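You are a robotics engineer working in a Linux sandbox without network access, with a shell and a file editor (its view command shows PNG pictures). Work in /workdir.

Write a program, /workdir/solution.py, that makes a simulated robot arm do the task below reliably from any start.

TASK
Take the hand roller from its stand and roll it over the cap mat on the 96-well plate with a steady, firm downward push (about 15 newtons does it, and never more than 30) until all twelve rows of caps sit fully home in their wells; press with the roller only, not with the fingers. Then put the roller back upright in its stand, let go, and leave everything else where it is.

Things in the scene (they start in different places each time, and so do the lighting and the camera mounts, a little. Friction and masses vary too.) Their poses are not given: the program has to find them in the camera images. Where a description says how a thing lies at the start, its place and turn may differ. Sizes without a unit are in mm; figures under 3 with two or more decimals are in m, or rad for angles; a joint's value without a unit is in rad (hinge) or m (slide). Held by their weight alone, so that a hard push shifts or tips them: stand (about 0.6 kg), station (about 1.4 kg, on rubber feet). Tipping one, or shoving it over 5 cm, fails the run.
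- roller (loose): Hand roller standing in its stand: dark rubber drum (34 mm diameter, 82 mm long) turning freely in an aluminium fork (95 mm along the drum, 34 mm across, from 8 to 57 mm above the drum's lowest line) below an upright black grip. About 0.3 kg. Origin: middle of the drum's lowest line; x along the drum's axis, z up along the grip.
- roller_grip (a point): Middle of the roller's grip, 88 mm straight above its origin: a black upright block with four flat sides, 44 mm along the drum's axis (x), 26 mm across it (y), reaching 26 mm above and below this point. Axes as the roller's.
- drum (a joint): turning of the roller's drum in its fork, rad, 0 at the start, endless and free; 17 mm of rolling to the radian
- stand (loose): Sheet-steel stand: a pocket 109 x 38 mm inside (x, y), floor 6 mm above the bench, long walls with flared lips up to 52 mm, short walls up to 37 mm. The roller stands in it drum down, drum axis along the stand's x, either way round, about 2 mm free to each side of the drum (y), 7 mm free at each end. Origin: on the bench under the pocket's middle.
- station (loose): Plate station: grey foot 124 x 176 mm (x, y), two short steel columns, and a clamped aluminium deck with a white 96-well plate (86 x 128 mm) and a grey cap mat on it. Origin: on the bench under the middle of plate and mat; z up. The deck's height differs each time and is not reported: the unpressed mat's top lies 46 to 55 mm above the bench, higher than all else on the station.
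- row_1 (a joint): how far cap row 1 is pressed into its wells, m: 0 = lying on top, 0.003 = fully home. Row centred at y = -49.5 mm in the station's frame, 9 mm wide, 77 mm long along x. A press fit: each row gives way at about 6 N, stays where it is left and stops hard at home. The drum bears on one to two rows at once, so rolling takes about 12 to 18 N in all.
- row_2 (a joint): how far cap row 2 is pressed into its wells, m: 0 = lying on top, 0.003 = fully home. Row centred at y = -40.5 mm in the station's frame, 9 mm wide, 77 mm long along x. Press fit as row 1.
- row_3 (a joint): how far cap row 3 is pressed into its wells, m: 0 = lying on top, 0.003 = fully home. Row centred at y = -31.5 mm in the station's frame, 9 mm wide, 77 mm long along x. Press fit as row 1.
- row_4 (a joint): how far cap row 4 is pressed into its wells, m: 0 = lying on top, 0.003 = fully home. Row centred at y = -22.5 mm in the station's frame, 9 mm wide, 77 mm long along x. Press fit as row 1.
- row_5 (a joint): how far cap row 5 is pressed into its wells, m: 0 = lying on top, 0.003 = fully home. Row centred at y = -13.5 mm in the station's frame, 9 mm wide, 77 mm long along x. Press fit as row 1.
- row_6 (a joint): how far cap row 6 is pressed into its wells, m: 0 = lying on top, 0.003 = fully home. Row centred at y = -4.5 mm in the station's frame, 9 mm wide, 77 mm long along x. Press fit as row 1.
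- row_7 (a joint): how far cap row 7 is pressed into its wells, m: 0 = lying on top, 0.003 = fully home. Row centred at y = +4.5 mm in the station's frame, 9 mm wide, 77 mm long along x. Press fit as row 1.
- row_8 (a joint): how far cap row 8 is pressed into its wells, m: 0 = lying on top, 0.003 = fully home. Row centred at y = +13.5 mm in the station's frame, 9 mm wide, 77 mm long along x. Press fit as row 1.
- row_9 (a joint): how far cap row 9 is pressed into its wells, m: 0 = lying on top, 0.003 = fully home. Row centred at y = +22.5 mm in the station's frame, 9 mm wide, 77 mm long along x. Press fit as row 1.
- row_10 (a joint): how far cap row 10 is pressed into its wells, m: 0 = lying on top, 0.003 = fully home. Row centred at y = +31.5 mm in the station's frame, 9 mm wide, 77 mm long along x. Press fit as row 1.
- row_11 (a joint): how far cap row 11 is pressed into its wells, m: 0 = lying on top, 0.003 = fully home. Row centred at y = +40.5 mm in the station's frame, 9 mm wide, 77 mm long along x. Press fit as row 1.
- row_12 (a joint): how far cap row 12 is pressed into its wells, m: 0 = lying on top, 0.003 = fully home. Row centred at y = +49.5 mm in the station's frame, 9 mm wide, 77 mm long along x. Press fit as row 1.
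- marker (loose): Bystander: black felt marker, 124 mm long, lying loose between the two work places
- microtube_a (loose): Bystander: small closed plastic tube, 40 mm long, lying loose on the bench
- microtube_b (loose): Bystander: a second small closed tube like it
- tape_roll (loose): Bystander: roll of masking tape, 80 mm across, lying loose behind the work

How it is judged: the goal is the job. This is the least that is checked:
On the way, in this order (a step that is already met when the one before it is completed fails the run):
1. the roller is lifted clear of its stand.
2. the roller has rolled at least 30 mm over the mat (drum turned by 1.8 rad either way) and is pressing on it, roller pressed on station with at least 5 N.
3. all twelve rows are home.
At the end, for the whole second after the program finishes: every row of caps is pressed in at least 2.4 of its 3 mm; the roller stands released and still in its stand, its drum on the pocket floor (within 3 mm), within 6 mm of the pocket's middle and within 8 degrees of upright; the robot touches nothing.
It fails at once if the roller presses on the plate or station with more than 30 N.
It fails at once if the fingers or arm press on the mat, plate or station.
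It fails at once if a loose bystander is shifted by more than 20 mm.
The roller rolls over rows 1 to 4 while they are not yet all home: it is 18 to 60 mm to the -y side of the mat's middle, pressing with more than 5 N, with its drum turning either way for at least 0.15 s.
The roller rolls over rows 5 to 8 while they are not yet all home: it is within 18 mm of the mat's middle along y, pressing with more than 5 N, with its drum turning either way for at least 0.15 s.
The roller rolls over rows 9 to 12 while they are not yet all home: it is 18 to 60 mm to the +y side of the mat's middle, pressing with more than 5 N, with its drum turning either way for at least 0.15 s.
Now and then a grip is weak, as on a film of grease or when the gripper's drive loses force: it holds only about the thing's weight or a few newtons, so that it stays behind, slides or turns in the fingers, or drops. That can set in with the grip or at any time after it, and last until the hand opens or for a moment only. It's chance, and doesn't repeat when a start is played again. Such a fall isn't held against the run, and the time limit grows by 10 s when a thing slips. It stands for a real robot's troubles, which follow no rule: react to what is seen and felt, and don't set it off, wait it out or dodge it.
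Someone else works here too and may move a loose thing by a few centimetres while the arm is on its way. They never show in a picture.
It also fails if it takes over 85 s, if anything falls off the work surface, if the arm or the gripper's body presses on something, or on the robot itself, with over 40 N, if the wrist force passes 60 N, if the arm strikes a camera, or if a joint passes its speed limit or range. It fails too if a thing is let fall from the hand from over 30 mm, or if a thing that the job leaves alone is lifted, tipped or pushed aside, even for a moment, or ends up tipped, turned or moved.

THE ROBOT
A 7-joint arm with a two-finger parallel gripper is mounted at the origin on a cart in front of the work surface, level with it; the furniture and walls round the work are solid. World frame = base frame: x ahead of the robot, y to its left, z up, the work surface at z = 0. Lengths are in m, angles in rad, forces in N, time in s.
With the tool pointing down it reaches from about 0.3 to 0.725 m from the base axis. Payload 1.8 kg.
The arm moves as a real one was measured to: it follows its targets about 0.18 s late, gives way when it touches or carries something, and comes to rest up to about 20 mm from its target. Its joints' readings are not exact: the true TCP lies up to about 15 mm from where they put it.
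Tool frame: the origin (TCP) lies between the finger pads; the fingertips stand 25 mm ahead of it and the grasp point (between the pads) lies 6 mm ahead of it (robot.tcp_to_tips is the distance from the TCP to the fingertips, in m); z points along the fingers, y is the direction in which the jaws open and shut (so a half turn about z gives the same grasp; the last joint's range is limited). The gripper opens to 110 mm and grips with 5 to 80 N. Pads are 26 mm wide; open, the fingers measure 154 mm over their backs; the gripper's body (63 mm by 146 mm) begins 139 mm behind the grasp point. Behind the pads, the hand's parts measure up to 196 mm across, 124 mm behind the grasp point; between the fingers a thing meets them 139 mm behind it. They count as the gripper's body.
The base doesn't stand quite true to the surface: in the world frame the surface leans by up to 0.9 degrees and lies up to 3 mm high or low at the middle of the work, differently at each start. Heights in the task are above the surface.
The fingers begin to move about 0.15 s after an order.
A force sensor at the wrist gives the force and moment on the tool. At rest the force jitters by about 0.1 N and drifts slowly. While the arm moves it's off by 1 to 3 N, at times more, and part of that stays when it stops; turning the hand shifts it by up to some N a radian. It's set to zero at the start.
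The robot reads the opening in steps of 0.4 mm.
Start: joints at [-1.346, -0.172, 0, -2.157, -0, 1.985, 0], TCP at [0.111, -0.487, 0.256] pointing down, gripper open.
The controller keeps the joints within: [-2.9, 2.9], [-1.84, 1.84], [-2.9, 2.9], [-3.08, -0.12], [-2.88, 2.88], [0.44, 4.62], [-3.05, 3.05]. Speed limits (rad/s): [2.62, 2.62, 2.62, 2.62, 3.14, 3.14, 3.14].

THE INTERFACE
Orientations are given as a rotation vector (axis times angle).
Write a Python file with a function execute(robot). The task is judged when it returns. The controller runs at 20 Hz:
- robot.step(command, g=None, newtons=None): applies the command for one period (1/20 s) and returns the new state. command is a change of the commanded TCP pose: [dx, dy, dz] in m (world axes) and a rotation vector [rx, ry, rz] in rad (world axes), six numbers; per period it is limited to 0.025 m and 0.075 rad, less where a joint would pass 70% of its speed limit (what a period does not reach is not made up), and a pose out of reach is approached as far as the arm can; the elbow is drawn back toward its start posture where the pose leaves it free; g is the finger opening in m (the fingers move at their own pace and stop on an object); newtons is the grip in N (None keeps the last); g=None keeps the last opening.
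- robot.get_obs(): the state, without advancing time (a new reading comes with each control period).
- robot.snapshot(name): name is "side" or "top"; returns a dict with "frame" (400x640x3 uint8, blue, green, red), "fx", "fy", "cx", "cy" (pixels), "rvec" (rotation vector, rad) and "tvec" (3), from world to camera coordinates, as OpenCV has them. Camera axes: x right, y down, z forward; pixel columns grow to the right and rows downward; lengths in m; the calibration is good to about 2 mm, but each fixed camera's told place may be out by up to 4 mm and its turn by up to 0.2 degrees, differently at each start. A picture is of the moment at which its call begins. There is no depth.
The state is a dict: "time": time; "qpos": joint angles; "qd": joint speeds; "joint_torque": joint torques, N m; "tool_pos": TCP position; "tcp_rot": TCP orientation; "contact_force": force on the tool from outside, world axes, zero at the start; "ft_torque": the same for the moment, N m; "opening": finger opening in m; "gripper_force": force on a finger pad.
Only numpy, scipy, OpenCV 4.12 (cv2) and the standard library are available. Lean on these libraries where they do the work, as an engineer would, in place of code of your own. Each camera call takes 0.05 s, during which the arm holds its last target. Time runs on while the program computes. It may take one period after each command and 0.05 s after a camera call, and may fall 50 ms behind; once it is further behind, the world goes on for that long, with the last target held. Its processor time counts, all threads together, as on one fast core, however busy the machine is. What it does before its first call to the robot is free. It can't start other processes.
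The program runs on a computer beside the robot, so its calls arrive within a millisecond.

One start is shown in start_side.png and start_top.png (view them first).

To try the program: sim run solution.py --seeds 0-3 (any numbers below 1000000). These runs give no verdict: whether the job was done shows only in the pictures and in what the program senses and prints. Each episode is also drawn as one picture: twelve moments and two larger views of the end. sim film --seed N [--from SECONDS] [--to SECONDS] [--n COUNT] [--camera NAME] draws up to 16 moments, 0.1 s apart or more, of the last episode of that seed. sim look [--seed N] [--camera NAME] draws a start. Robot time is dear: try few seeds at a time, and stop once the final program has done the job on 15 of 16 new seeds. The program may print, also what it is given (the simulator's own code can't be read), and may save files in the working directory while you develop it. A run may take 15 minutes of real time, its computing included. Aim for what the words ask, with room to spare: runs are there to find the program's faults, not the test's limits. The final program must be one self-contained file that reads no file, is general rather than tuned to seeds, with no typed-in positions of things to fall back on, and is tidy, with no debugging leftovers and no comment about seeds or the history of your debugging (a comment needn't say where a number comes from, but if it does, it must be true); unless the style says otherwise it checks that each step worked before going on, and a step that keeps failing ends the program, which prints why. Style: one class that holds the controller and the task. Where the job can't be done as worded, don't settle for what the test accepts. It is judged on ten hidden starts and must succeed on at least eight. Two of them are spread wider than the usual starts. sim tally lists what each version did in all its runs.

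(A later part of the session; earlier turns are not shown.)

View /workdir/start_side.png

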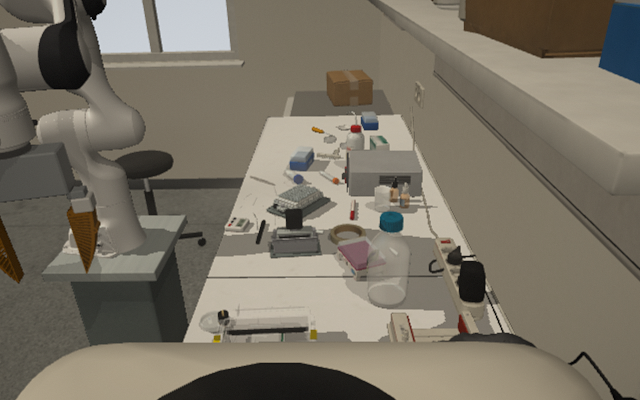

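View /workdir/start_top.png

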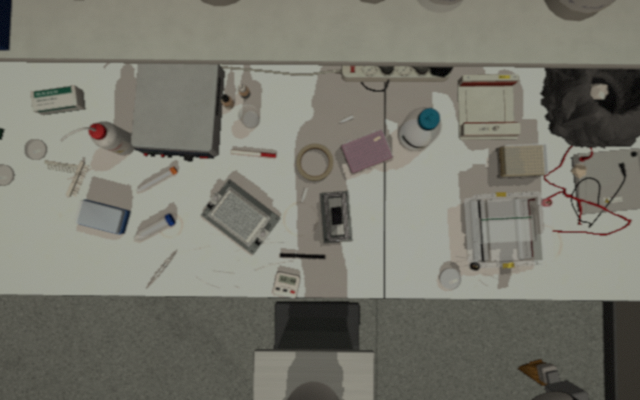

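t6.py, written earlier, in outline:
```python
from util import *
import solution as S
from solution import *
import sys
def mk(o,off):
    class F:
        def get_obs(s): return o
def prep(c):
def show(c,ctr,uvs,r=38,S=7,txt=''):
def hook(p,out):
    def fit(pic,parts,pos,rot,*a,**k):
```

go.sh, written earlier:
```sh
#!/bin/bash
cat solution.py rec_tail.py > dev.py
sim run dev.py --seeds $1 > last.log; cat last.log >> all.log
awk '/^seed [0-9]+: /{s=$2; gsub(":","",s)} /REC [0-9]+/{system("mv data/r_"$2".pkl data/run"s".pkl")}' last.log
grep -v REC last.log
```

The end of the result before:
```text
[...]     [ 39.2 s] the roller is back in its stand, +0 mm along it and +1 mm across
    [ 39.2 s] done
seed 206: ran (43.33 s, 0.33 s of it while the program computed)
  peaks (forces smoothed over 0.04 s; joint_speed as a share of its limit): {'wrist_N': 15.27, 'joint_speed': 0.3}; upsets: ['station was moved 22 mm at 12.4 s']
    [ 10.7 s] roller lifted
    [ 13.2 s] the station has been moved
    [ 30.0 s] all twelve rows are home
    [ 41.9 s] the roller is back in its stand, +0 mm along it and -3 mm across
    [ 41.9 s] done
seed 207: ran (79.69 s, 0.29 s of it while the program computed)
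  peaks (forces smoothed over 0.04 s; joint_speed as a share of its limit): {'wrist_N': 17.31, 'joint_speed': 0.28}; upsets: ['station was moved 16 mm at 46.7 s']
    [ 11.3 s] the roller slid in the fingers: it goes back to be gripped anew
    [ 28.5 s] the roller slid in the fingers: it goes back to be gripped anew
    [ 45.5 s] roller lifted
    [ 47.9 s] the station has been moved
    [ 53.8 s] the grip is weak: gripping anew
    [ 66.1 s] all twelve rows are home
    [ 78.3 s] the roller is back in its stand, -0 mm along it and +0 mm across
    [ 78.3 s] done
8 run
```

```bash
cd /workdir; cat > stop.py <<'E'

def _ins(self,*a): raise RuntimeError('dev stop')
PlateSealer.insert = _ins
PlateSealer.seal = _ins
E
./go.sh 207 stop.py; cat > t17.py <<'E'
from t6 import *
import sys
log,pics=pickle.load(open('data/run%s.pkl'%sys.argv[1],'rb'))
class F:
    def get_obs(s): return pics[0][1]
    def snapshot(s,n): return dict(pics[n=='side'][2])
p=PlateSealer(F());out=[];hook(p,out);p.survey();print(p.bias);P=p.stand['pos']+.06*UP
ims=[show(pics[1][2],P,[out[3]],S=6),show(pics[0][2],P,out[1:3],S=6)]
for n,o,c,fn,st,off in pics[2:]:
    q=mk(o,off);out=[];hook(q,out);prep(c)
    if st['held']: q.held=SEATED;q.rot=Rot.from_rotvec(o['tcp_rot']);q.check_hold(c)
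    else: print(q.sight_hand(c,[X,UP]),q.offset)
    ims.append(show(c,o['tool_pos']-.04*UP,out+[project(c,f) for f in q.fingers(c)],S=6))
tile(ims,3)
E
python3 t17.py 207
```

View /workdir/pics/z.png

```text
seed 207: ran (12.68 s, 0.28 s of it while the program computed)
  peaks (forces smoothed over 0.04 s; joint_speed as a share of its limit): {'wrist_N': 12.58, 'joint_speed': 0.28}
    [  0.0 s]   . locate: [478.  179.4   0. ] -0.187
    [  0.0 s]   . locate: [478.1 179.3   0. ] -0.190
    [  0.0 s]   . locate: [ 503.2 -261.6    2.9] 0.001
    [ 11.3 s]   . check_hold: False [ 1.8  0.  29.2] tilt 0.00 off [-10.7  -2.9  -0.2] sc 0.70
    [ 11.3 s] the roller slid in the fingers: it goes back to be gripped anew
    [ 11.3 s] giving up: dev stop
1 run
[0.00174971 0.         0.00290996]
True [-0.01059547  0.         -0.00301614]
True [-0.01230034 -0.0016019   0.02940347]
```

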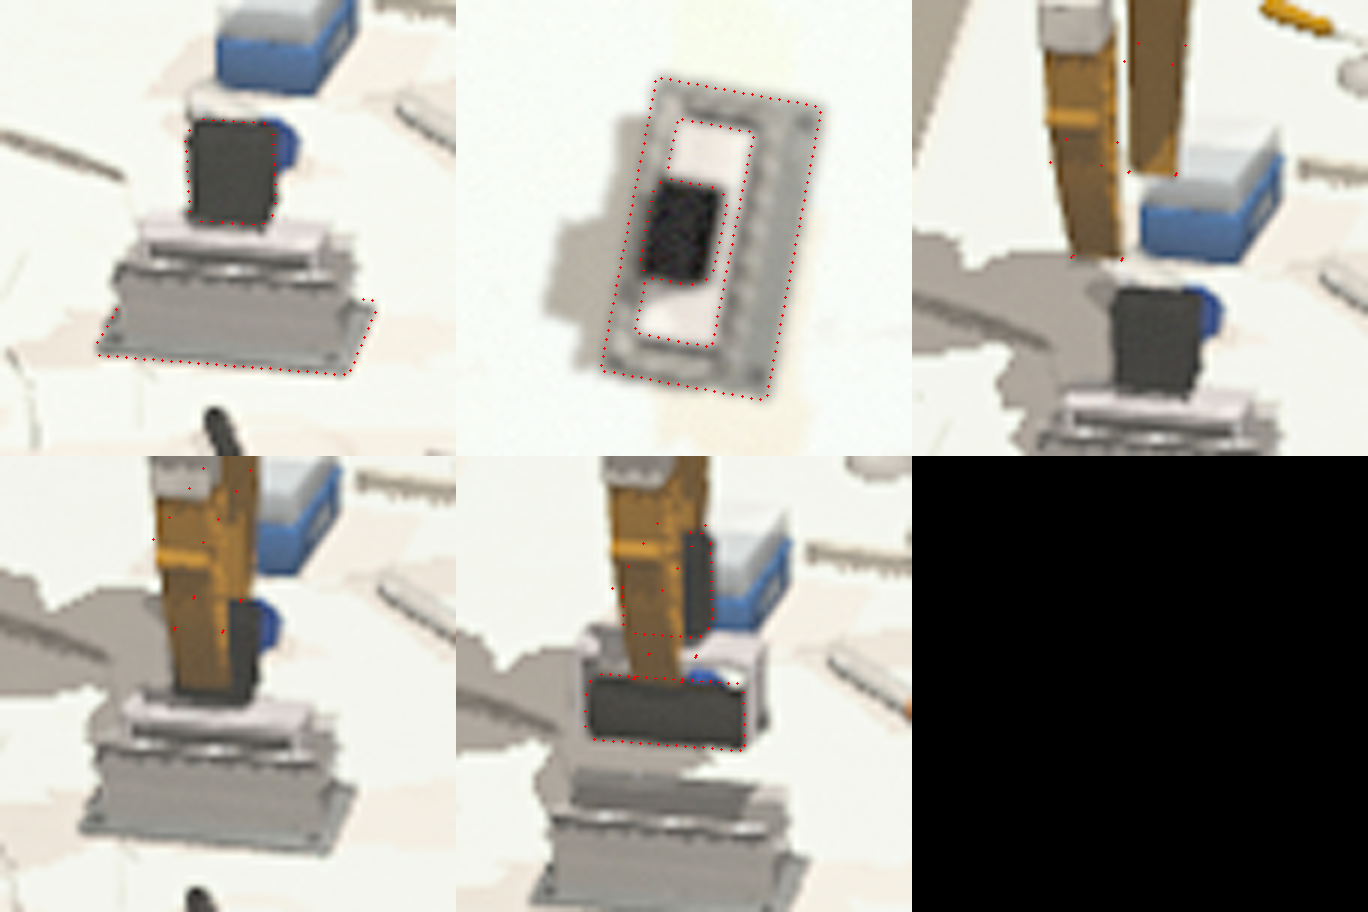

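```bash
cd /workdir && cat solution.py && cat t17.py t6.py
```

```text
"""Seal a 96-well plate: fetch the hand roller, roll the cap mat home, put the roller back.

The top camera finds the things. The side camera sees the fingers and the roller against them, which
takes out the error of the arm's readings. What neither camera resolves is done by feel: centring
on the grip, the mat's height and its two ends, and the way into the pocket.
"""
from collections import Counter, deque

import cv2
import numpy as np
from scipy.spatial.transform import Rotation as Rot

DT = 0.05
X, Y, UP = np.eye(3)
LEVEL = Rot.identity()
DOWN = Rot.from_rotvec(np.pi * X)     # from the hand's frame (z up the hand) to the tool frame

POCKET_FLOOR = 0.006
DRUM_RADIUS = 0.017
GRIP_LENGTH, GRIP_WIDTH = 0.044, 0.026
GRASP_HEIGHT = 0.096                  # TCP above the drum's lowest line
SEATED = (-GRASP_HEIGHT * UP, LEVEL)  # the roller's pose in the hand's frame when gripped as meant
MAT_TOP = 0.055                       # the highest that the mat can lie
END_ROW = 0.038                       # from the mat's middle to where the drum first meets an end row
ROW_PITCH = 0.009
ROW_GAP = 0.0112                      # no new row within this distance: the last one was an end row
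GRIP_FORCE = 60.0
PRESS_FORCE = 16.0
LEVER = 0.33                          # from the moment sensor to where things touch the tool
GAIN = np.array([0.7, 0.35, 0.55, 0.5, 0.5, 0.4])
TRIM_LIMIT = np.array([0.025] * 3 + [0.08] * 3)
TRIES = 4
TIME_LIMIT = 85.0


def box(sx, sy, z0, z1):
    """Corners (m) of an upright box that is given in mm."""
    return np.array([[i * sx / 2, j * sy / 2, z] for i in (-1, 1) for j in (-1, 1) for z in (z0, z1)]) / 1e3


def turn(yaw):
    return Rot.from_rotvec(yaw * UP)


def heading(hand):
    """Yaw of a hand whose jaws move on a level line."""
    x, y, _ = hand.apply(Y)
    return np.arctan2(-x, y)


def project(pic, points):
    q = np.asarray(points) @ cv2.Rodrigues(pic["rvec"])[0].T + pic["tvec"]
    return q[..., :2] / q[..., 2:] * [pic["fx"], pic["fy"]] + [pic["cx"], pic["cy"]]


def viewpoint(pic):
    return -cv2.Rodrigues(pic["rvec"])[0].T @ pic["tvec"]


def sample(image, uv):
    return cv2.remap(image, uv.astype(np.float32), None, cv2.INTER_LINEAR, borderMode=cv2.BORDER_REPLICATE)


# Plans, for the search from above. Level rectangles: size x, y, middle x, y, z (mm), weight (+ if dark inside).
STAND_PLAN = [(135, 76, 0, 0, 4, 1)]
ROLLER_PLAN = [(95, 34, 0, 0, 63, -1), (44, 26, 0, 0, 118, 1)]
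STATION_PLAN = [(124, 176, 0, 0, 9, 1), (94, 136, 0, 0, 34, -1), (77, 108, 0, 0, 50, 1),
                (10, 14, -26, 80, 32, 0.5), (10, 14, -26, -80, 32, 0.5)]

# Shapes, for the fine fit. Convex parts, each hiding those before it: corners, and whether the part
# is darker (+1) or brighter (-1) than what is round it, or only hides (0).
GRIP = np.vstack([box(33, 25, 64.5, 109.5), box(42, 16, 64.5, 109.5), box(37, 20, 111.5, 111.5)])
STAND = [(box(135, 76, 1, 6), 1)]
EMPTY_STAND = STAND + [(np.vstack([box(113, 42, 6, 6), box(113, 54, 52, 52), box(95, 34, 63, 63)]), 0)]
STANDING_ROLLER = [(box(95, 34, 63, 63), -1), (GRIP + POCKET_FLOOR * UP, 1)]
FULL_STAND = EMPTY_STAND + STANDING_ROLLER[1:]
STATION = [(box(124, 176, 4, 10), 1), (box(94, 136, 34, 34), -1), (box(77, 108, 50, 50), 1)]


class PlateSealer:
    """The arm's controller and the task. A step returns whether it worked; run() picks the next one."""

    def __init__(self, robot):
        self.robot = robot
        self.obs = robot.get_obs()
        self.pos = self.obs["tool_pos"].copy()           # target, in terms of the arm's readings
        self.rot = Rot.from_rotvec(self.obs["tcp_rot"])
        self.sent = (self.pos.copy(), self.rot)          # pose last commanded
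        self.past = deque([self.sent] * 5, maxlen=5)     # targets over the arm's lag
        self.trim = np.zeros(6)                          # integral part of the pose loop
        self.rolling = None                              # on the mat, the only axis under position control
        self.jaw = 0.110
        self.zero = np.zeros(6)                          # force and moment with nothing touching
        self.offset = np.zeros(3)                        # TCP as the side camera sees it, less its reading
        self.bias = np.zeros(3)                          # side camera's view of a place, less the top's
        self.stand, self.station = {}, {}
        self.held = None                                 # the roller's pose in the hand's frame
        self.usable = False                              # whether that grasp will do for rolling
        self.in_stand = True
        self.to_roll = True
        self.trouble = None
        self.finished = False

    def say(self, text):
        print(f"[{self.obs['time']:5.1f} s] {text}")

    def fail(self, text):
        self.say(text)
        return False

    # ------------------------------------------------------------------ vision

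    def look(self, name):
        pic = self.robot.snapshot(name)
        pic["log"] = np.log(pic["frame"].mean(2, dtype=np.float32) + 40)
        return pic

    @staticmethod
    def search(pic, plan, middle=(0.53, 0.0), reach=(0.24, 0.45)):
        """Place and yaw at which a plan's edges best match the top picture, and a score up to 1."""
        cell, pad = 0.003, 40
        xs, ys = (np.arange(m - r - pad * cell, m + r + pad * cell, cell) for m, r in zip(middle, reach))
        x, y = np.meshgrid(xs, ys, indexing="ij")
        rows, cols = len(xs) - 2 * pad, len(ys) - 2 * pad
        slopes = []
        for *_, height, weight in plan:
            flat = sample(pic["log"], project(pic, np.dstack([x, y, np.full_like(x, height / 1e3)])))
            slope = np.array(np.gradient(cv2.GaussianBlur(flat, (0, 0), 0.7)))
            slopes.append(weight * slope / (np.hypot(*slope) + 0.015))
        found = []
        for yaw in np.radians(np.arange(-180, 180, 5)):
            axes = turn(yaw).as_matrix().T[:2, :2].astype(np.float32)
            score = np.zeros((rows, cols), np.float32)
            for rect, slope in zip(plan, slopes):
                for k in (0, 1):
                    across = slope[0] * axes[k, 0] + slope[1] * axes[k, 1]
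                    for side, signed in ((1, across), (-1, -across)):
                        centre = rect[2:4] @ axes + side * axes[k] * rect[k] / 2
                        spots = centre + np.outer(np.linspace(-0.4, 0.4, 6), axes[1 - k] * rect[1 - k])
                        for i, j in np.rint(pad + spots / 1e3 / cell).astype(int):
                            score += signed[i:i + rows, j:j + cols]
            i, j = np.unravel_index(score.argmax(), score.shape)
            found.append((score[i, j], xs[i + pad], ys[j + pad], yaw))
        score, x, y, yaw = max(found)
        return np.array([x, y, 0.0]), yaw, score / 24 / sum(abs(rect[5]) for rect in plan)

    @staticmethod
    def outline(pic, parts, pos, rot):
        """Points on the parts' visible outlines, and the directions in which the picture brightens there."""
        seen = [project(pic, rot.apply(corners) + pos).astype(np.float32) for corners, _ in parts]
        points, normals = [], []
        for k, (corners, sign) in enumerate(parts):
            if not sign:
                continue
            covers = [cv2.convexHull(uv) for uv in seen[k + 1:]]
            hull = cv2.convexHull(seen[k], returnPoints=False).ravel()
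            for a, b in zip(hull, np.roll(hull, -1)):
                edge = seen[k][b] - seen[k][a]
                length = np.hypot(*edge)
                count = int(length / 1.5)
                for t in (np.arange(count) + 0.5) / max(count, 1):
                    uv = (seen[k][a] + t * edge).tolist()
                    if all(cv2.pointPolygonTest(cover, uv, True) < -0.7 for cover in covers):
                        points.append(corners[a] + t * (corners[b] - corners[a]))
                        normals.append(sign * np.array([edge[1], -edge[0]]) / length)
        return np.array(points), np.array(normals)

    def fit(self, pic, parts, pos, rot, shifts, spin=(0, 0, 0)):
        """Pose within +-shifts and +-spin at which a shape's outline best matches the picture, and its score."""
        points, normals = self.outline(pic, parts, pos, rot)
        if len(points) < 10:
            return pos, rot, 0.0
        shifts, spin = np.array(shifts), np.array(spin)
        counts = np.ceil(np.r_[np.linalg.norm(shifts, axis=1) / 0.003, np.linalg.norm(spin) / 0.06]).astype(int)
        steps = [np.linspace(-1, 1, 2 * count + 1) for count in counts]
        for span, soft in ((1.0, 0.25), (0.8, 0.5), (0.6, 1.0), (0.6, 1.0), (1.0, 0.15)):
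            places = pos + np.stack(np.meshgrid(*steps[:-1]), -1).reshape(-1, len(shifts)) @ shifts
            best = (-np.inf,)
            for step in steps[-1]:
                turned = Rot.from_rotvec(step * spin) * rot
                uv = project(pic, turned.apply(points) + places[:, None])
                rise = sample(pic["log"], uv + span * normals) - sample(pic["log"], uv - span * normals)
                score = (rise / (np.abs(rise) + soft)).mean(1)
                if score.max() > best[0]:
                    best = (score.max(), places[score.argmax()], turned)
            score, pos, rot = best
            steps = [np.linspace(-0.7, 0.7, 5) * (s[1] - s[0]) if len(s) > 1 else s for s in steps]
        return pos, rot, score

    def locate(self, thing, top):
        """Find the stand or the station in a top picture: near its last place, or else anywhere."""
        plan, shape = (STAND_PLAN, STAND) if thing is self.stand else (STATION_PLAN, STATION)
        if thing:
            pos, yaw, score = self.search(top, plan, thing["pos"][:2], (0.08, 0.08))
        else:
            pos, yaw, score = self.search(top, plan + ROLLER_PLAN if thing is self.stand else plan)
        if score < 0.33:
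            raise RuntimeError(f"cannot find the {'stand' if thing is self.stand else 'station'}")
        yaw = (yaw + np.pi / 2) % np.pi - np.pi / 2
        pos, rot, _ = self.fit(top, shape, pos, turn(yaw), [0.004 * X, 0.004 * Y], 0.06 * UP)
        thing.update(pos=pos + self.bias, rot=rot)

    def stance(self, top):
        """Where the roller stands, in the stand's frame, or None if it is not in the stand."""
        pos, yaw, _ = self.search(top, ROLLER_PLAN, self.stand["pos"][:2], (0.06, 0.06))
        pos, rot, _ = self.fit(top, STANDING_ROLLER, pos, turn(yaw), [0.004 * X, 0.004 * Y], 0.06 * UP)
        spots = rot.apply([[-0.012, 0, 0.115], [0.012, 0, 0.115], [-0.038, 0, 0.063], [0.038, 0, 0.063]]) + pos
        grip, fork = sample(top["log"], project(top, spots)[None]).reshape(2, 2)
        if grip.max() > fork.min() - 0.45:
            return None
        self.locate(self.stand, top)
        place = self.stand["rot"].inv().apply(pos + self.bias - self.stand["pos"])
        return place if abs(place[0]) < 0.012 and abs(place[1]) < 0.02 else None

    @staticmethod
    def has_moved(thing, shape, pic):
        """Whether a thing's edges have left the pixels they had in its last side picture."""
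        if thing["picture"] is None:
            return False
        mask = np.zeros(pic["log"].shape, np.uint8)
        for corners, _ in shape:
            uv = project(pic, thing["rot"].apply(corners) + thing["pos"])
            cv2.fillConvexPoly(mask, cv2.convexHull(np.rint(uv).astype(np.int32)), 1)
        mask = cv2.dilate(mask, None)
        u, v, w, h = cv2.boundingRect(mask)
        edges, reach = [], 24
        for image in (thing["picture"]["log"], pic["log"]):
            slope = np.array(np.gradient(cv2.GaussianBlur(image, (0, 0), 0.6)))
            dv, du = slope / (np.hypot(*slope) + 0.03)
            edges.append(np.dstack([du * du - dv * dv, 2 * du * dv]))  # unsigned, as the arm's shadow flips edges
        before = (edges[0] * mask[..., None])[v:v + h, u:u + w]
        now = np.pad(edges[1], ((reach, reach), (reach, reach), (0, 0)))[v:v + h + 2 * reach, u:u + w + 2 * reach]
        spot = cv2.minMaxLoc(cv2.matchTemplate(now, before, cv2.TM_CCORR_NORMED))[3]
        return np.hypot(spot[0] - reach, spot[1] - reach) > 1

    def fingers(self, pic):
        """Corners of the lower part of each finger, the one further from the camera first."""
        tcp, rot = self.obs["tool_pos"] + self.offset, Rot.from_rotvec(self.obs["tcp_rot"])
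        wedge = np.array([[x, self.obs["opening"] / 2 + y, z] for x in (-0.0125, 0.0125)
                          for y, z in ((0.0015, 0.025), (0.004, 0.025), (0.0025, -0.035), (0.0325, -0.035))])
        both = [tcp + rot.apply(wedge * [1, side, 1]) for side in (-1, 1)]
        return sorted(both, key=lambda corners: -np.linalg.norm(corners[0] - viewpoint(pic)))

    def sight_hand(self, pic, directions):
        """Correct the hand's offset, along the given directions, from the orange of the nearer finger."""
        tcp = self.obs["tool_pos"] + self.offset
        fine, half, reach = 4, 44, 12
        corner = project(pic, tcp).astype(int) - half
        far, near = np.zeros((2, 2 * half * fine, 2 * half * fine), np.uint8)
        for mask, corners in zip((far, near), self.fingers(pic)):
            uv = (project(pic, corners) - corner + 0.5) * fine - 0.5
            cv2.fillConvexPoly(mask, cv2.convexHull((uv * 16).astype(np.int32)), 1, shift=4)
        rim = cv2.dilate(near, np.ones((6 * fine + 1,) * 2, np.uint8))
        rim[np.flipud(np.cumsum(np.flipud(near | far), 0)) > 0] = 0
        size = (2 * (half + reach),) * 2
        patch = cv2.getRectSubPix(pic["frame"], size, tuple(corner + half - 0.5), patchType=cv2.CV_32F) + 1
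        blue, red = patch[..., 0], patch[..., 2]
        chroma = red - blue * np.median(red / blue)
        orange = chroma[chroma > 0.25 * red + 3]
        if orange.size < 50:
            return False
        colour = cv2.resize(np.clip(chroma / np.median(orange), 0, 1), None, fx=fine, fy=fine)
        _, score, _, spot = cv2.minMaxLoc(cv2.matchTemplate(2 * colour - 1, np.float32(near) - rim, cv2.TM_CCORR))
        if score < 0.4 * (near | rim).sum():
            return False
        directions = np.array(directions)
        pixels = (project(pic, tcp + 1e-3 * directions) - project(pic, tcp)).T / 1e-3
        self.offset = self.offset + np.linalg.pinv(pixels) @ (np.array(spot) / fine - reach) @ directions
        return True

    def sight_roller(self, pic, pos, rot, shifts, spin, hiding=()):
        """Fit the roller's dark drum and grip near a pose; shifts and spin are in the world frame."""
        view = rot.inv().apply(viewpoint(pic) - pos)
        angles = np.arange(12) * np.pi / 6
        ring = DRUM_RADIUS * np.c_[0 * angles, np.cos(angles), 1 + np.sin(angles)]
        behind_fork = (DRUM_RADIUS - np.sign(view[1]) * ring[:, 1]) * min(abs(view[0] / view[1]), 1.5)
        end = np.copysign(1, view[0]) * X
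        drum = np.vstack([ring - 0.041 * end, ring + np.outer(np.minimum(0.0425 - behind_fork, 0.041), end)])
        parts = sorted([(drum, 1), (box(95, 34, 53, 57), 0), (GRIP, 1)], key=lambda part: part[0].mean(0) @ view)
< truncated lines 280-564 >
...igin * [1, 0, 1], hand.inv() * rot), False
        return self.rise(0.20 - self.pos[2], speed=0.12)

    def find_roller(self):
        """With the hand empty, see where the roller is: well in its stand, badly in it, or fallen."""
        if self.dropped:
            self.say("the roller has fallen")
            self.let_go()
        self.step_back(self.pos, 0.8)
        top, side, stand = self.look("top"), self.look("side"), self.stand
        stance = self.stance(top)
        if stance is None:
            pose = self.find_fallen(top, side)
            return self.pick_fallen(*pose) if pose else self.fail("cannot see the roller")
        self.in_stand, stand["picture"] = True, side
        if self.to_roll:
            return True
        along, across, _ = stance - stand["stance"]
        self.say(f"the roller is back in its stand, {along * 1e3:+.0f} mm along it and {across * 1e3:+.0f} mm across")
        self.finished = (abs(along) < 0.0045 and abs(across) < 0.007) or self.obs["time"] > TIME_LIMIT - 24
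        stand["seat"] = stand["seat"] - stand["rot"].apply(0.5 * along * X)
        return self.finished or self.fail("that is off its middle: seating it again")

    # ------------------------------------------------------------------ rolling

    def bear_down(self, newtons):
        """One period of force control: this push downward, none along the drum's axis."""
        axis = np.cross(self.rolling, UP)
        self.pos[2] += np.clip((self.force[2] - newtons) * 0.0002, -0.0015, 0.004)
        self.pos += axis * np.clip((self.force @ axis) * 0.0001, -0.0005, 0.0005)
        self.tick()

    def roll(self, way, track, goal=np.inf):
        """Roll along the mat (way: +1 or -1) to its end, or to a nearer goal. False if the grip gave.

        Each row still standing meets the drum with a jump in the drag. The furthest jump either way is
        kept in station["ends"]. Places count from the mat's supposed middle, in the direction of travel.
        """
        station, along = self.station, way * self.rolling
        ends = station["ends"]
        felt, last_row = [], -np.inf
        for _ in range(360):
            at = (self.obs["tool_pos"] + station["offset"] - station["pos"]) @ along
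            height, drag = self.obs["tool_pos"][2], -self.side_force @ along
            track.append((way * at, height))
            felt.append((at, drag))
            start = felt[0][0]
            before = [past for place, past in felt if place > max(at - 0.0045, start + 0.002, last_row + 0.003)]
            if before and drag > min(before) + 0.85:
                last_row = at
                ends[way] = max(ends[way], min(at, 2 * END_ROW + 0.004 - ends[-way]))
            if self.obs["gripper_force"] < GRIP_FORCE / 2 or (height < station["touch"] - 0.006 and abs(drag) < 5):
                return False
            if at > min(goal, ends[way] + ROW_GAP + (0.005 if drag > 2.2 else 0.0)):
                break
            if at > max(start + 0.015, 0.03) and drag < -1.5 and height < track[-12:][0][1] - 0.0004:
                ends[way] = at - 0.022  # running off the mat's edge
                break
            if (self.pos - self.obs["tool_pos"]) @ along < 0.012:
                self.pos += along * (0.013 if at > ends[way] - 0.005 else 0.026) * DT
            self.bear_down(np.clip(station["push"] - 3 * (drag - 7), 4, station["push"]))
        else:
            return False
        # The soft arm would run on, off the mat: take out its lead and lean it back.
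        self.stay(self.pos - along * ((self.pos - self.obs["tool_pos"]) @ along))
        self.trim[:3] -= along * ((self.trim[:3] - station["trim"]) @ along + 0.004)
        return True

    def rows_home(self, track):
        """Whether the drum has run over every row on one smooth level, that of the rows' hard stop."""
        places, heights = np.array(track).T
        ends = self.station["ends"]
        spots = (ends[1] - ends[-1]) / 2 + np.linspace(-0.045, 0.045, 31)
        lowest = np.where(np.abs(places - spots[:, None]) < 0.0025, heights, np.inf).min(1)
        return np.isfinite(lowest).all() and (lowest - np.polyval(np.polyfit(spots, lowest, 2), spots)).max() < 0.0003

    def roll_mat(self):
        """From the touch on the mat, press, roll to both ends and ease off. False if the grip gave."""
        station, track = self.station, []
        ends = station["ends"]
        station.update(touch=self.obs["tool_pos"][2], trim=self.trim[:3].copy())
        self.rolling = station["rot"].apply(Y)
        for _ in range(22):
            self.bear_down(station["push"])
        held = self.roll(1, track)
        if held:
            ends[-1] = max(ends[-1], 2 * END_ROW - ROW_PITCH - ends[1])
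            held = self.roll(-1, track)
        missing = 2 * END_ROW - ends[1] - ends[-1]
        if held and missing > 0.005:
            self.say("a row has gone unfelt: rolling further each way")
            ends.update({way: end + missing / 2 for way, end in ends.items()})
            held = self.roll(1, track) and self.roll(-1, track)
        held = held and self.roll(1, track, goal=0.006 - ends[-1])
        for _ in range(14):
            self.bear_down(1.0)
        self.rolling = None
        self.stay()
        if held and self.rows_home(track):
            self.say("all twelve rows are home")
            self.to_roll = False
        elif held:
            self.say("some rows are not home yet")
            station["push"] = min(station["push"] + 2, 20)
        return held

    def regrip(self):
        """Loosen the fingers round the roller as it stands on the mat, and grip it anew."""
        self.say("the grip is weak: gripping anew")
        drum = self.obs["tool_pos"] + self.hand.apply(self.held[0])
        self.jaw = GRIP_WIDTH + 0.007
        self.wait(0.4)
        self.move(drum + GRASP_HEIGHT * UP, self.station["rot"] * DOWN)
        self.settle(0.002, 0.8)
        self.held = SEATED
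        self.grip()

    def seal(self):
        """Carry the roller to the mat, roll it home, and lift off with a grip that holds."""
        station = self.station
        rot = station["rot"]
        landing = station["pos"] + rot.apply([0, -0.018, MAT_TOP])
        if not self.move(*self.hand_pose(landing + 0.027 * UP, rot)):
            return False
        self.settle(0.004, 0.5)
        pic = self.look("side")
        if self.has_moved(station, STATION, pic):
            station.pop("ends", None)
            return self.look_again(station, "the station has been moved")
        firm = self.check_hold(pic)
        if "ends" not in station:
            station.update(ends={1: 0.018, -1: 0.018}, offset=self.offset.copy(), push=PRESS_FORCE)
        self.tare()
        pos, hand = self.hand_pose(landing + 0.016 * UP, rot)
        self.move(np.r_[pos[:2], min(pos[2], self.pos[2])], hand, limit=5)
        if not self.lower(self.pos[2] - 0.055, 0.018, 3.0):
            self.rise(0.07)
            return self.look_again(station, "felt no mat under the roller")
        for _ in range(TRIES + 1):
            if not firm:
                self.check_hold(self.look("side"))
                self.regrip()
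                self.lower(self.pos[2] - 0.02, 0.015, 4.0)
            if self.dropped:
                return False
            held = self.roll_mat() if self.to_roll else True
            firm = self.check_hold(self.look("side")) and held
            if firm and not self.to_roll:
                self.rise(0.012)
                self.wait(0.3)
                firm = self.check_hold(self.look("side"))
                if firm:
                    return self.rise(0.025)
                self.lower(self.pos[2] - 0.025, 0.015, 2.0)
        if self.to_roll:
            self.to_roll, self.trouble = False, "the rows could not be rolled home"
        self.rise(0.04)
        return False

    # ------------------------------------------------------------------ putting the roller back

    def wiggle_in(self, rot):
        """A corner of the fork rests on the pocket's rim: weave about under a light push until it drops in."""
        start, hand = self.obs["tool_pos"].copy(), self.rot
        for t in np.arange(0, 4.4, DT):
            growth = np.clip([t - 1.5, 0.7 + t, 0.4 + t / 3], 0, 1)
            x, y, yaw = growth * np.sin(2 * np.pi * t / np.array([2.9, 1.5, 0.9]))
            self.pos, self.rot = start + rot.apply([0.006 * x, 0.005 * y, 0]), turn(0.06 * yaw) * hand
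            self.pos[2] = self.obs["tool_pos"][2]
            self.trim[2] += np.clip((self.force[2] - 4.0) * 0.0002, -0.0005, 0.002)
            self.tick()
            if self.dropped or self.obs["tool_pos"][2] < start[2] - 0.003:
                self.rot, axis = Rot.from_rotvec(self.obs["tcp_rot"]), rot.apply(X)
                self.stay(self.obs["tool_pos"] - 0.6 * axis * ((self.obs["tool_pos"] - start) @ axis))
                return True
        return False

    def insert(self, floor, rot):
        """From above the pocket, lower the roller to its floor and let go."""
        (seat, hand), across = self.hand_pose(floor, rot), rot.apply(Y)
        self.move(np.r_[seat[:2], min(seat[2] + 0.075, self.pos[2])], hand)
        self.settle(0.002, 0.5)
        self.tare()
        for _ in range(3):
            touched = self.lower(seat[2] + 0.008, 0.028, 5.0, across) or self.lower(seat[2] - 0.03, 0.012, 4.0, across)
            if self.dropped:
                return False
            if touched and self.pos[2] < seat[2] + 0.018:
                for _ in range(7):  # until the pocket bears the roller's weight and no more
                    self.give_way(across)
                    self.trim[2] += np.clip((self.force[2] - 3.0) * 0.0003, -0.0005, 0.002)
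                    self.tick()
                self.let_go()
                self.finished = not self.to_roll and self.obs["time"] > TIME_LIMIT - 5
                return True
            if not touched or not self.wiggle_in(self.stand["rot"]):
                break
        self.move(np.r_[self.pos[:2], seat[2] + 0.08], hand)
        return self.look_again(self.stand, "the roller does not go into the pocket")

    def put_back(self):
        """Carry the roller to its stand and set it in."""
        stand = self.stand
        rot, floor = stand["rot"], stand["pos"] + POCKET_FLOOR * UP + stand["seat"]
        self.offset = stand["offset"].copy()
        if self.held[1].magnitude() > 1:
            # A hand that must lean does so toward the bench's middle, which it reaches by way of upright.
            ways = (rot, rot * turn(np.pi))
            rot = min(ways, key=lambda way: (way * self.held[1].inv()).apply(UP)[1] * floor[1])
            halfway = (heading(self.hand) + heading(rot * self.held[1].inv())) / 2
            self.move(np.r_[(self.pos[:2] + floor[:2]) / 2, 0.22], turn(halfway) * DOWN)
        if not self.move(*self.hand_pose(floor + 0.078 * UP, rot)):
            return False
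        self.settle(0.003, 0.6)
        pic = self.look("side")
        if self.has_moved(stand, EMPTY_STAND, pic):
            return self.look_again(stand, "the stand has been moved")
        self.check_hold(pic)
        return self.insert(floor, rot)

    # ------------------------------------------------------------------ the task

    def survey(self):
        """Find stand and station, and by how much the two cameras disagree."""
        top, side = self.look("top"), self.look("side")
        self.locate(self.stand, top)
        stance = self.stance(top)
        self.stand["stance"] = np.zeros(3) if stance is None else stance
        pos = self.stand["pos"]
        self.stand["pos"] = self.fit(side, FULL_STAND, pos, self.stand["rot"], [0.018 * X, 0.018 * UP])[0]
        self.bias = self.stand["pos"] - pos
        self.locate(self.station, top)
        self.stand["picture"] = self.station["picture"] = side

    def run(self):
        self.survey()
        failures = Counter()
        while not self.finished:
            if self.held is None or self.dropped:
                step = self.pick if self.in_stand else self.find_roller
            else:
                step = self.seal if self.to_roll and self.usable else self.put_back
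            failures[step] += not step()
            if failures[step] >= TRIES:
                raise RuntimeError(f"the step {step.__name__} keeps failing")
        if self.trouble:
            raise RuntimeError(self.trouble)
        self.say("done")


def execute(robot):
    sealer = PlateSealer(robot)
    try:
        sealer.run()
    except RuntimeError as why:
        sealer.say(f"giving up: {why}")
from t6 import *
import sys
log,pics=pickle.load(open('data/run%s.pkl'%sys.argv[1],'rb'))
class F:
    def get_obs(s): return pics[0][1]
    def snapshot(s,n): return dict(pics[n=='side'][2])
p=PlateSealer(F());out=[];hook(p,out);p.survey();print(p.bias);P=p.stand['pos']+.06*UP
ims=[show(pics[1][2],P,[out[3]],S=6),show(pics[0][2],P,out[1:3],S=6)]
for n,o,c,fn,st,off in pics[2:]:
    q=mk(o,off);out=[];hook(q,out);prep(c)
    if st['held']: q.held=SEATED;q.rot=Rot.from_rotvec(o['tcp_rot']);q.check_hold(c)
    else: print(q.sight_hand(c,[X,UP]),q.offset)
    ims.append(show(c,o['tool_pos']-.04*UP,out+[project(c,f) for f in q.fingers(c)],S=6))
tile(ims,3)
from util import *
import solution as S
from solution import *
import sys
def mk(o,off):
    class F:
        def get_obs(s): return o
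    p=PlateSealer(F());p.offset=off.copy();return p
def prep(c):
    c['log']=np.log(c['frame'].mean(2,dtype=np.float32)+40);return c
def show(c,ctr,uvs,r=38,S=7,txt=''):
    u,v=project(c,ctr).astype(int);im=cv2.getRectSubPix(c['frame'],(2*r,2*r),(u-.5,v-.5)).astype(float);im=(255*(im/im.max())**.7).astype(np.uint8)
    im=cv2.resize(im,None,fx=S,fy=S,interpolation=cv2.INTER_CUBIC)
    for uv in uvs:
        for q in ((uv-[u-r,v-r]+.5)*S-.5).astype(int): cv2.circle(im,tuple(map(int,q)),1,(0,0,255),-1)
    cv2.putText(im,txt,(2,14),0,.5,(255,0,0));return im
def hook(p,out):
    f=p.fit
    def fit(pic,parts,pos,rot,*a,**k):
        pts,_=p.outline(pic,parts,pos,rot);r=f(pic,parts,pos,rot,*a,**k);out.append(project(pic,r[1].apply(pts)+r[0]));return r
    p.fit=fit
def tile(ims,n=4):
    ims=ims+[ims[0]*0]*(-len(ims)%n);cv2.imwrite('pics/z.png',np.vstack([np.hstack(ims[k:k+n]) for k in range(0,len(ims),n)]))
if __name__=='__main__':
  ims=[]
  for s in range(4):
    log,pics=pickle.load(open('data/run%d.pkl'%s,'rb'));k=0
    for n,o,c,fn,st,off in pics:
        if fn=='check_hold' and k<2:
            k+=1;p=mk(o,off);out=[];hook(p,out);prep(c);p.sight_hand(c,[[1,0,0],UP]);p.sight_roller(c)
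            ims.append(show(c,o['tool_pos']-.045*UP,out+[project(c,f) for f in p.fingers(c)],S=6))
    if s>1:
        n,o,c,fn,st,off=[q for q in pics if q[3]=='has_moved' and q[0]=='side'][2];p=mk(o,off);prep(c);pos,rot=st['station']
        ims.append(show(c,pos+.03*UP,[project(c,rot.apply(p.outline(c,STATION,pos,rot)[0])+pos)],S=6))
  tile(ims)
```

```bash
cd /workdir && sed -n 278,566p solution.py; ls data; cat go.sh rec_tail.py
```

```text
        drum = np.vstack([ring - 0.041 * end, ring + np.outer(np.minimum(0.0425 - behind_fork, 0.041), end)])
        parts = sorted([(drum, 1), (box(95, 34, 53, 57), 0), (GRIP, 1)], key=lambda part: part[0].mean(0) @ view)
        parts += [(rot.inv().apply(corners - pos), 0) for corners in hiding]
        middle = 0.05 * UP
        parts = [(corners - middle, sign) for corners, sign in parts]
        pos, rot, score = self.fit(pic, parts, pos + rot.apply(middle), rot, shifts, spin)
        return pos - rot.apply(middle), rot, score

    def find_fallen(self, top, side):
        """Pose of a roller that lies on its side or leans on something, its y axis upward."""
        found = []
        for lean in (0.0, 0.55, 0.95):
            c, s = np.cos(lean), np.sin(lean)
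            plan = [(82, 34, 0, 0, 25, 1), (42, 47 * c + 25 * s, 0, -71 * c, 25 + 71 * s, 1)]
            pos, yaw, score = self.search(top, plan)
            found.append((score, lean, *pos[:2], yaw))
        score, lean, x, y, yaw = max(found)
        if score < 0.78:
            return None
        poses = []
        for slope in {lean, -lean}:
            rot = turn(yaw) * Rot.from_rotvec((np.pi / 2 - slope) * X)
            ray = viewpoint(top) - [x, y, 0.025]
            pos = [x, y, 0.025] + 0.02 * ray / ray[2] - rot.apply(DRUM_RADIUS * UP)
            for height, swing in ((0.036, 0.36), (0.006, 0.12)):
                shifts = [height * ray / ray[2], 0.004 * X]
                pos, rot, score = self.sight_roller(side, pos + self.bias, rot, shifts, rot.apply(swing * X))
                pos, rot, more = self.sight_roller(top, pos - self.bias, rot, [0.009 * X, 0.009 * Y], 0.12 * UP)
            poses.append((score + more, pos + self.bias, rot))
        return max(poses, key=lambda pose: pose[0])[1:]

    # ------------------------------------------------------------------ the arm

    @property
    def hand(self):
        return Rot.from_rotvec(self.obs["tcp_rot"]) * DOWN

    @property
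    def force(self):
        return self.obs["contact_force"] - self.zero[:3]

    @property
    def side_force(self):
        """Sideways force on the upright tool, taken from the moment, which is much the steadier signal."""
        return np.cross(UP, self.obs["ft_torque"] - self.zero[3:]) / LEVER

    @property
    def dropped(self):
        return self.held is not None and self.obs["opening"] < 0.017

    def error(self, pos, rot):
        return np.r_[pos - self.obs["tool_pos"], (rot * Rot.from_rotvec(self.obs["tcp_rot"]).inv()).as_rotvec()]

    def tick(self):
        """One control period: the target, plus PI feedback on where it stood one arm lag ago."""
        self.past.append((self.pos.copy(), self.rot))
        (first, first_rot), (last, last_rot) = self.past[0], self.past[-1]
        error = (2 * self.error(*self.past[0]) + self.error(*self.past[1])) / 3
        pace = np.linalg.norm(last - first) / 0.012 + (last_rot * first_rot.inv()).magnitude() / 0.06
        gain, rate = GAIN, 0.11 / (1 + pace ** 2)
        if self.rolling is not None:
            error[:3] = self.rolling * (error[:3] @ self.rolling)
            gain, rate = GAIN * [0, 0, 0, 1, 1, 1], 0.07
        self.trim = np.clip(self.trim + rate * error, -TRIM_LIMIT, TRIM_LIMIT)
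        boost = self.trim + np.clip(gain * error, -TRIM_LIMIT, TRIM_LIMIT)
        pos, rot = self.pos + boost[:3], Rot.from_rotvec(boost[3:]) * self.rot
        command = np.r_[pos - self.sent[0], (rot * self.sent[1].inv()).as_rotvec()]
        command /= max(1, np.linalg.norm(command[:3]) / 0.024, np.linalg.norm(command[3:]) / 0.07)
        self.obs = self.robot.step(command, self.jaw, GRIP_FORCE)
        self.sent = (self.sent[0] + command[:3], Rot.from_rotvec(command[3:]) * self.sent[1])

    def wait(self, seconds):
        for _ in range(round(seconds / DT)):
            self.tick()

    def stay(self, pos=None):
        """Call off the motion: the target becomes pos, or the place the hand has reached."""
        self.pos = (self.obs["tool_pos"] if pos is None else pos).copy()
        self.past.extend([(self.pos.copy(), self.rot)] * self.past.maxlen)

    def move(self, pos, rot=None, speed=0.25, limit=np.inf):
        """Smooth straight move. It stops short if the upward force passes the limit or the roller falls."""
        start, start_rot = self.pos.copy(), self.rot
        spin = np.zeros(3) if rot is None else (rot * start_rot.inv()).as_rotvec()
        span = np.linalg.norm(pos - start)
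        count = int(np.ceil(max(span / speed, np.linalg.norm(spin) / 0.7, 3 * np.sqrt(span), 0.2) / DT))
        for s in (1 - np.cos(np.linspace(0, np.pi, count + 1)[1:])) / 2:
            self.pos, self.rot = start + s * (pos - start), Rot.from_rotvec(s * spin) * start_rot
            self.tick()
            if self.force[2] > limit or self.dropped:
                self.stay()
                return False
        return True

    def rise(self, height, speed=0.25):
        return self.move(self.pos + height * UP, speed=speed)

    def settle(self, tolerance, seconds):
        for k in range(round(seconds / DT)):
            self.tick()
            error = self.error(self.pos, self.rot)
            if k >= 4 and np.linalg.norm(error[:3]) < tolerance and np.linalg.norm(error[3:]) < 7 * tolerance:
                break

    def tare(self):
        readings = []
        for _ in range(3):
            self.tick()
            readings.append(np.r_[self.obs["contact_force"], self.obs["ft_torque"]])
        self.zero = np.mean(readings, 0)

    def give_way(self, axis):
        """Shift the target a little with the force along a level axis."""
        push = (self.side_force if self.hand.apply(UP)[2] > 0.99 else self.force) @ axis
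        self.pos += axis * (push - np.clip(push, -0.4, 0.4)) * 0.0005

    def lower(self, z, speed, limit, give=np.zeros(3)):
        """Go down toward z, giving way to forces along give. True if the upward force passed the limit."""
        while self.pos[2] > z and not self.dropped:
            self.give_way(give)
            self.pos[2] -= speed * DT
            self.tick()
            if self.force[2] > limit:
                self.stay()
                return True
        return False

    def step_back(self, pos, angle=0.65):
        """Swing the arm out of the top camera's view of a place."""
        bearing = np.arctan2(pos[1], pos[0])
        bearing -= np.copysign(angle, bearing)
        height, rot = (max(self.pos[2], 0.19), None) if self.held else (0.26, turn(heading(self.hand)) * DOWN)
        self.move(np.array([0.4 * np.cos(bearing), 0.4 * np.sin(bearing), height]), rot)
        self.wait(0.2)

    def look_again(self, thing, why):
        """A step could not go on with the thing where it was thought to be: find it afresh."""
        self.say(why)
        before = thing["pos"]
        self.step_back(before)
        if not self.dropped:
            self.locate(thing, self.look("top"))
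            thing["picture"] = self.look("side") if np.linalg.norm(thing["pos"] - before) > 0.006 else None
        return False

    # ------------------------------------------------------------------ the hand

    def hand_pose(self, pos, rot):
        """Target of the arm that puts the held roller at this pose."""
        origin, tilt = self.held
        hand = rot * tilt.inv()
        return pos - hand.apply(origin) - self.offset, hand * DOWN

    def check_hold(self, pic):
        """Measure how the roller sits in the hand. True if it is gripped firmly, as meant, and has not slid."""
        if self.dropped:
            return False
        hand, (origin, tilt) = self.hand, self.held
        rot = hand * tilt
        self.sight_hand(pic, [rot.apply(X), UP])
        tcp = self.obs["tool_pos"] + self.offset
        pos, seen, score = self.sight_roller(pic, tcp + hand.apply(origin), rot, rot.apply([0.018 * X, 0.036 * UP]),
                                             rot.apply(0.36 * Y), self.fingers(pic)[1:])
        if score < 0.3:
            return False
        play = 0.009 if self.held is SEATED else 0.004
        turned = (seen * rot.inv()).magnitude() > 0.07
        self.held = (hand.inv().apply(pos - tcp), hand.inv() * seen if turned else tilt)
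        return (abs(self.held[0][2] - origin[2]) < play and np.linalg.norm(self.held[0] - SEATED[0]) < 0.012
                and self.held[1] is LEVEL and self.obs["gripper_force"] > GRIP_FORCE / 2)

    def grip(self, width=GRIP_WIDTH):
        """Close on something of this width. True if it is there and held hard."""
        while self.jaw > width - 0.006:
            self.jaw -= 0.003
            self.tick()
        self.jaw = 0.005
        self.wait(0.3)
        return abs(self.obs["opening"] - width) < 0.006 and self.obs["gripper_force"] > GRIP_FORCE / 2

    def centre_on_grip(self):
        """Close until both fingers touch, moving the hand toward the grip's middle when one touches first."""
        across, start = self.rot.apply(Y), self.pos.copy()
        self.tare()
        for _ in range(140):
            push = self.side_force @ across
            if abs(push) > 0.25:
                self.pos += across * np.clip(push * 0.001, -0.001, 0.001)
            elif self.obs["opening"] < GRIP_WIDTH + 0.002:
                break
            else:
                self.jaw = max(self.jaw - (0.0018 if self.jaw > 0.04 else 0.0008), GRIP_WIDTH + 0.001)
            self.tick()
        # The push ends as soon as the roller is off the pocket's wall; the middle is its free play further.
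        self.pos += across * np.clip((self.pos - start) @ across, -0.002, 0.002)
        self.jaw = GRIP_WIDTH + 0.009
        self.wait(0.3)

    def let_go(self):
        """Open the hand, gently at first, and withdraw."""
        self.held, opening = None, self.obs["opening"]
        for more in (0.001, 0.002, 0.003, 0.005, 0.008, 0.014, 0.025, 0.04):
            self.jaw = opening + more
            self.tick()
        self.wait(0.2)
        self.move(self.pos + 0.06 * UP + 0.04 * self.hand.apply(UP))

    # ------------------------------------------------------------------ fetching the roller

    def pick(self):
        """Take the roller from its stand and lift it clear."""
        stand = self.stand
        floor, rot = stand["pos"] + POCKET_FLOOR * UP, stand["rot"]
        grasp, across = floor + GRASP_HEIGHT * UP, rot.apply(Y)
        self.jaw = 0.110
        self.move(grasp + 0.09 * UP, rot * DOWN)
        self.settle(0.004, 0.5)
        self.tare()
        pic = self.look("side")
        if self.has_moved(stand, FULL_STAND, pic):
            return self.look_again(stand, "the stand has been moved")
        if not self.sight_hand(pic, [X, Y, UP]):
            return self.fail("cannot see the fingers")
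        self.jaw = 0.08
        if not self.move(grasp - self.offset + 0.006 * UP, speed=0.08, limit=6):
            self.rise(0.09)
            return self.look_again(stand, "the fingers met something on their way to the grip")
        self.jaw = 0.07
        self.settle(0.002, 0.8)
        self.centre_on_grip()
        self.offset += across * ((grasp - self.pos - self.offset) @ across)
        self.sight_hand(self.look("side"), [rot.apply(X), UP])
        self.move(grasp - self.offset)
        self.settle(0.002, 0.6)
        self.in_stand = False
        if not self.grip():
            self.let_go()
            return self.fail("the grip did not take")
        self.held, self.usable = SEATED, True
        self.stay()
        self.trim[:2] *= 0.5
        taken_at, first = self.pos.copy(), "offset" not in stand
        self.offset += across * ((grasp - taken_at - self.offset) @ across)
        if first:
            stand.update(offset=self.offset.copy(), seat=np.zeros(3))
        if not self.rise(0.08, speed=0.06):
            return False
        self.wait(0.2)
        stand["picture"] = self.look("side")
        if not self.check_hold(stand["picture"]):
            if self.dropped:
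                return False
            self.say("the roller slid in the fingers: it goes back to be gripped anew")
            self.usable = False
            self.insert(floor + stand["seat"], rot)
            return False
        if first:
            # The roller began in the pocket's middle: aiming for the same measured pose cancels the fits' errors.
            stand["seat"] = taken_at + self.offset + rot.apply(self.held[0]) - floor
        self.say("roller lifted")
        return True

    def pick_fallen(self, pos, rot):
        """Grip a fallen roller across its grip's narrow sides, the hand leaning so that it can stand it up."""
        lean = np.clip(0.56 + 0.8 * np.arcsin(rot.apply(UP)[2]), 0.45, 1.3)
        back = rot.apply([0, np.cos(lean), np.sin(lean)])
        bearing = np.arctan2(pos[1], pos[0])
        hands = [Rot.from_matrix(np.c_[np.cross(jaws, back), jaws, back]) for jaws in (rot.apply(X), rot.apply(-X))]
        hand = min(hands, key=lambda option: (turn(-bearing) * option).magnitude())
        grasp = pos + rot.apply(0.085 * UP) + 0.024 * back
        self.jaw = 0.085
        self.move(grasp + 0.16 * UP, hand * DOWN)
        self.move(grasp - self.offset + 0.06 * UP)
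        self.settle(0.003, 0.6)
        self.tare()
        self.sight_hand(self.look("side"), [X, Y, UP])
        self.move(grasp - self.offset + 0.02 * UP, limit=5)
        self.settle(0.002, 0.8)
        self.sight_hand(self.look("side"), [X, UP])
        self.move(grasp - self.offset, speed=0.02, limit=3)
        self.settle(0.002, 0.6)
        if not self.grip(GRIP_LENGTH):
            self.let_go()
            return self.fail("missed the fallen roller")
        self.stay()
        origin = hand.inv().apply(pos - self.pos - self.offset)
        self.held, self.usable = (origin * [1, 0, 1], hand.inv() * rot), False
        return self.rise(0.20 - self.pos[2], speed=0.12)

ex1.pkl
ex2.pkl
res.pkl
run0.pkl
run1.pkl
run10.pkl
run102.pkl
run11.pkl
run2.pkl
run20.pkl
run207.pkl
run21.pkl
run22.pkl
run23.pkl
run24.pkl
run25.pkl
run26.pkl
run27.pkl
run3.pkl
run4.pkl
run5.pkl
run6.pkl
run7.pkl
run8.pkl
run9.pkl
seed0.pkl
seed1.pkl
seed10.pkl
seed11.pkl
seed12.pkl
seed13.pkl
seed14.pkl
seed15.pkl
seed16.pkl
seed17.pkl
seed18.pkl
seed19.pkl
seed2.pkl
seed3.pkl
seed4.pkl
seed5.pkl
seed6.pkl
seed7.pkl
seed8.pkl
seed9.pkl
#!/bin/bash
cat solution.py rec_tail.py $2 > dev.py
sim run dev.py --seeds $1 > last.log; cat last.log >> all.log
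awk '/^seed [0-9]+: /{s=$2; gsub(":","",s)} /REC [0-9]+/{system("mv data/r_"$2".pkl data/run"s".pkl")}' last.log
grep -vE "REC|drawn|printed:" last.log


_execute = execute
def execute(robot):
    import pickle, time, sys
    class Rec:
        tcp_to_tips = robot.tcp_to_tips
        log = []; pics = []
        def get_obs(s): return robot.get_obs()
        def step(s, c, g=None, newtons=None):
            o = robot.step(c, g, newtons); f = sys._getframe(1); me = f.f_locals.get('self'); st = []
            while f and len(st) < 5: st.append(f.f_code.co_name); f = f.f_back
            s.log.append(dict(o, g=g, ref=me.pos.copy(), trim=me.trim.copy(), zero=me.zero.copy(), st=st)); return o
        def snapshot(s, n):
            o = robot.get_obs(); p = robot.snapshot(n); f = sys._getframe(2); me = f.f_locals.get('self')
            s.pics.append((n, o, dict(p), f.f_code.co_name, dict({k: (v['pos'], v['rot']) for k, v in (('stand',me.stand),('station',me.station)) if v}, held=me.held, bias=me.bias), me.offset.copy())); return p
    r = Rec(); tag = time.time_ns(); print('REC', tag)
    try: _execute(r)
    finally: pickle.dump((r.log, r.pics), open('data/r_%d.pkl' % tag, 'wb'))

def _wrap(name, fmt):
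    f = getattr(PlateSealer, name)
    def g(self, *a, **k):
        r = f(self, *a, **k); self.say(f"  . {name}: {fmt(self, r, a)}"); return r
    g.__name__ = name
    setattr(PlateSealer, name, g)
mm = lambda v: (np.array(v) * 1e3).round(1)
_wrap('check_hold', lambda s, r, a: f"{r} {mm(s.held[0] - SEATED[0])} tilt {s.held[1].magnitude():.2f} off {mm(s.offset)} sc {s._sc:.2f}")
_wrap('roll', lambda s, r, a: f"{a[0]} {r} at {mm(a[1][-1][0])} ends {mm(list(s.station['ends'].values()))} depth {mm(s.station['touch'] - a[1][-1][1])}")
_wrap('wiggle_in', lambda s, r, a: r)
_wrap('locate', lambda s, r, a: f"{mm(a[0]['pos'])} {a[0]['rot'].as_rotvec()[2]:.3f}")
_wrap('find_fallen', lambda s, r, a: r and f"{mm(r[0])} x {r[1].apply(X).round(2)} z {r[1].apply(UP).round(2)}")
_sr = PlateSealer.sight_roller
def _sr2(self, *a):
    r = _sr(self, *a); self._sc = r[2]; return r
PlateSealer.sight_roller = _sr2
```

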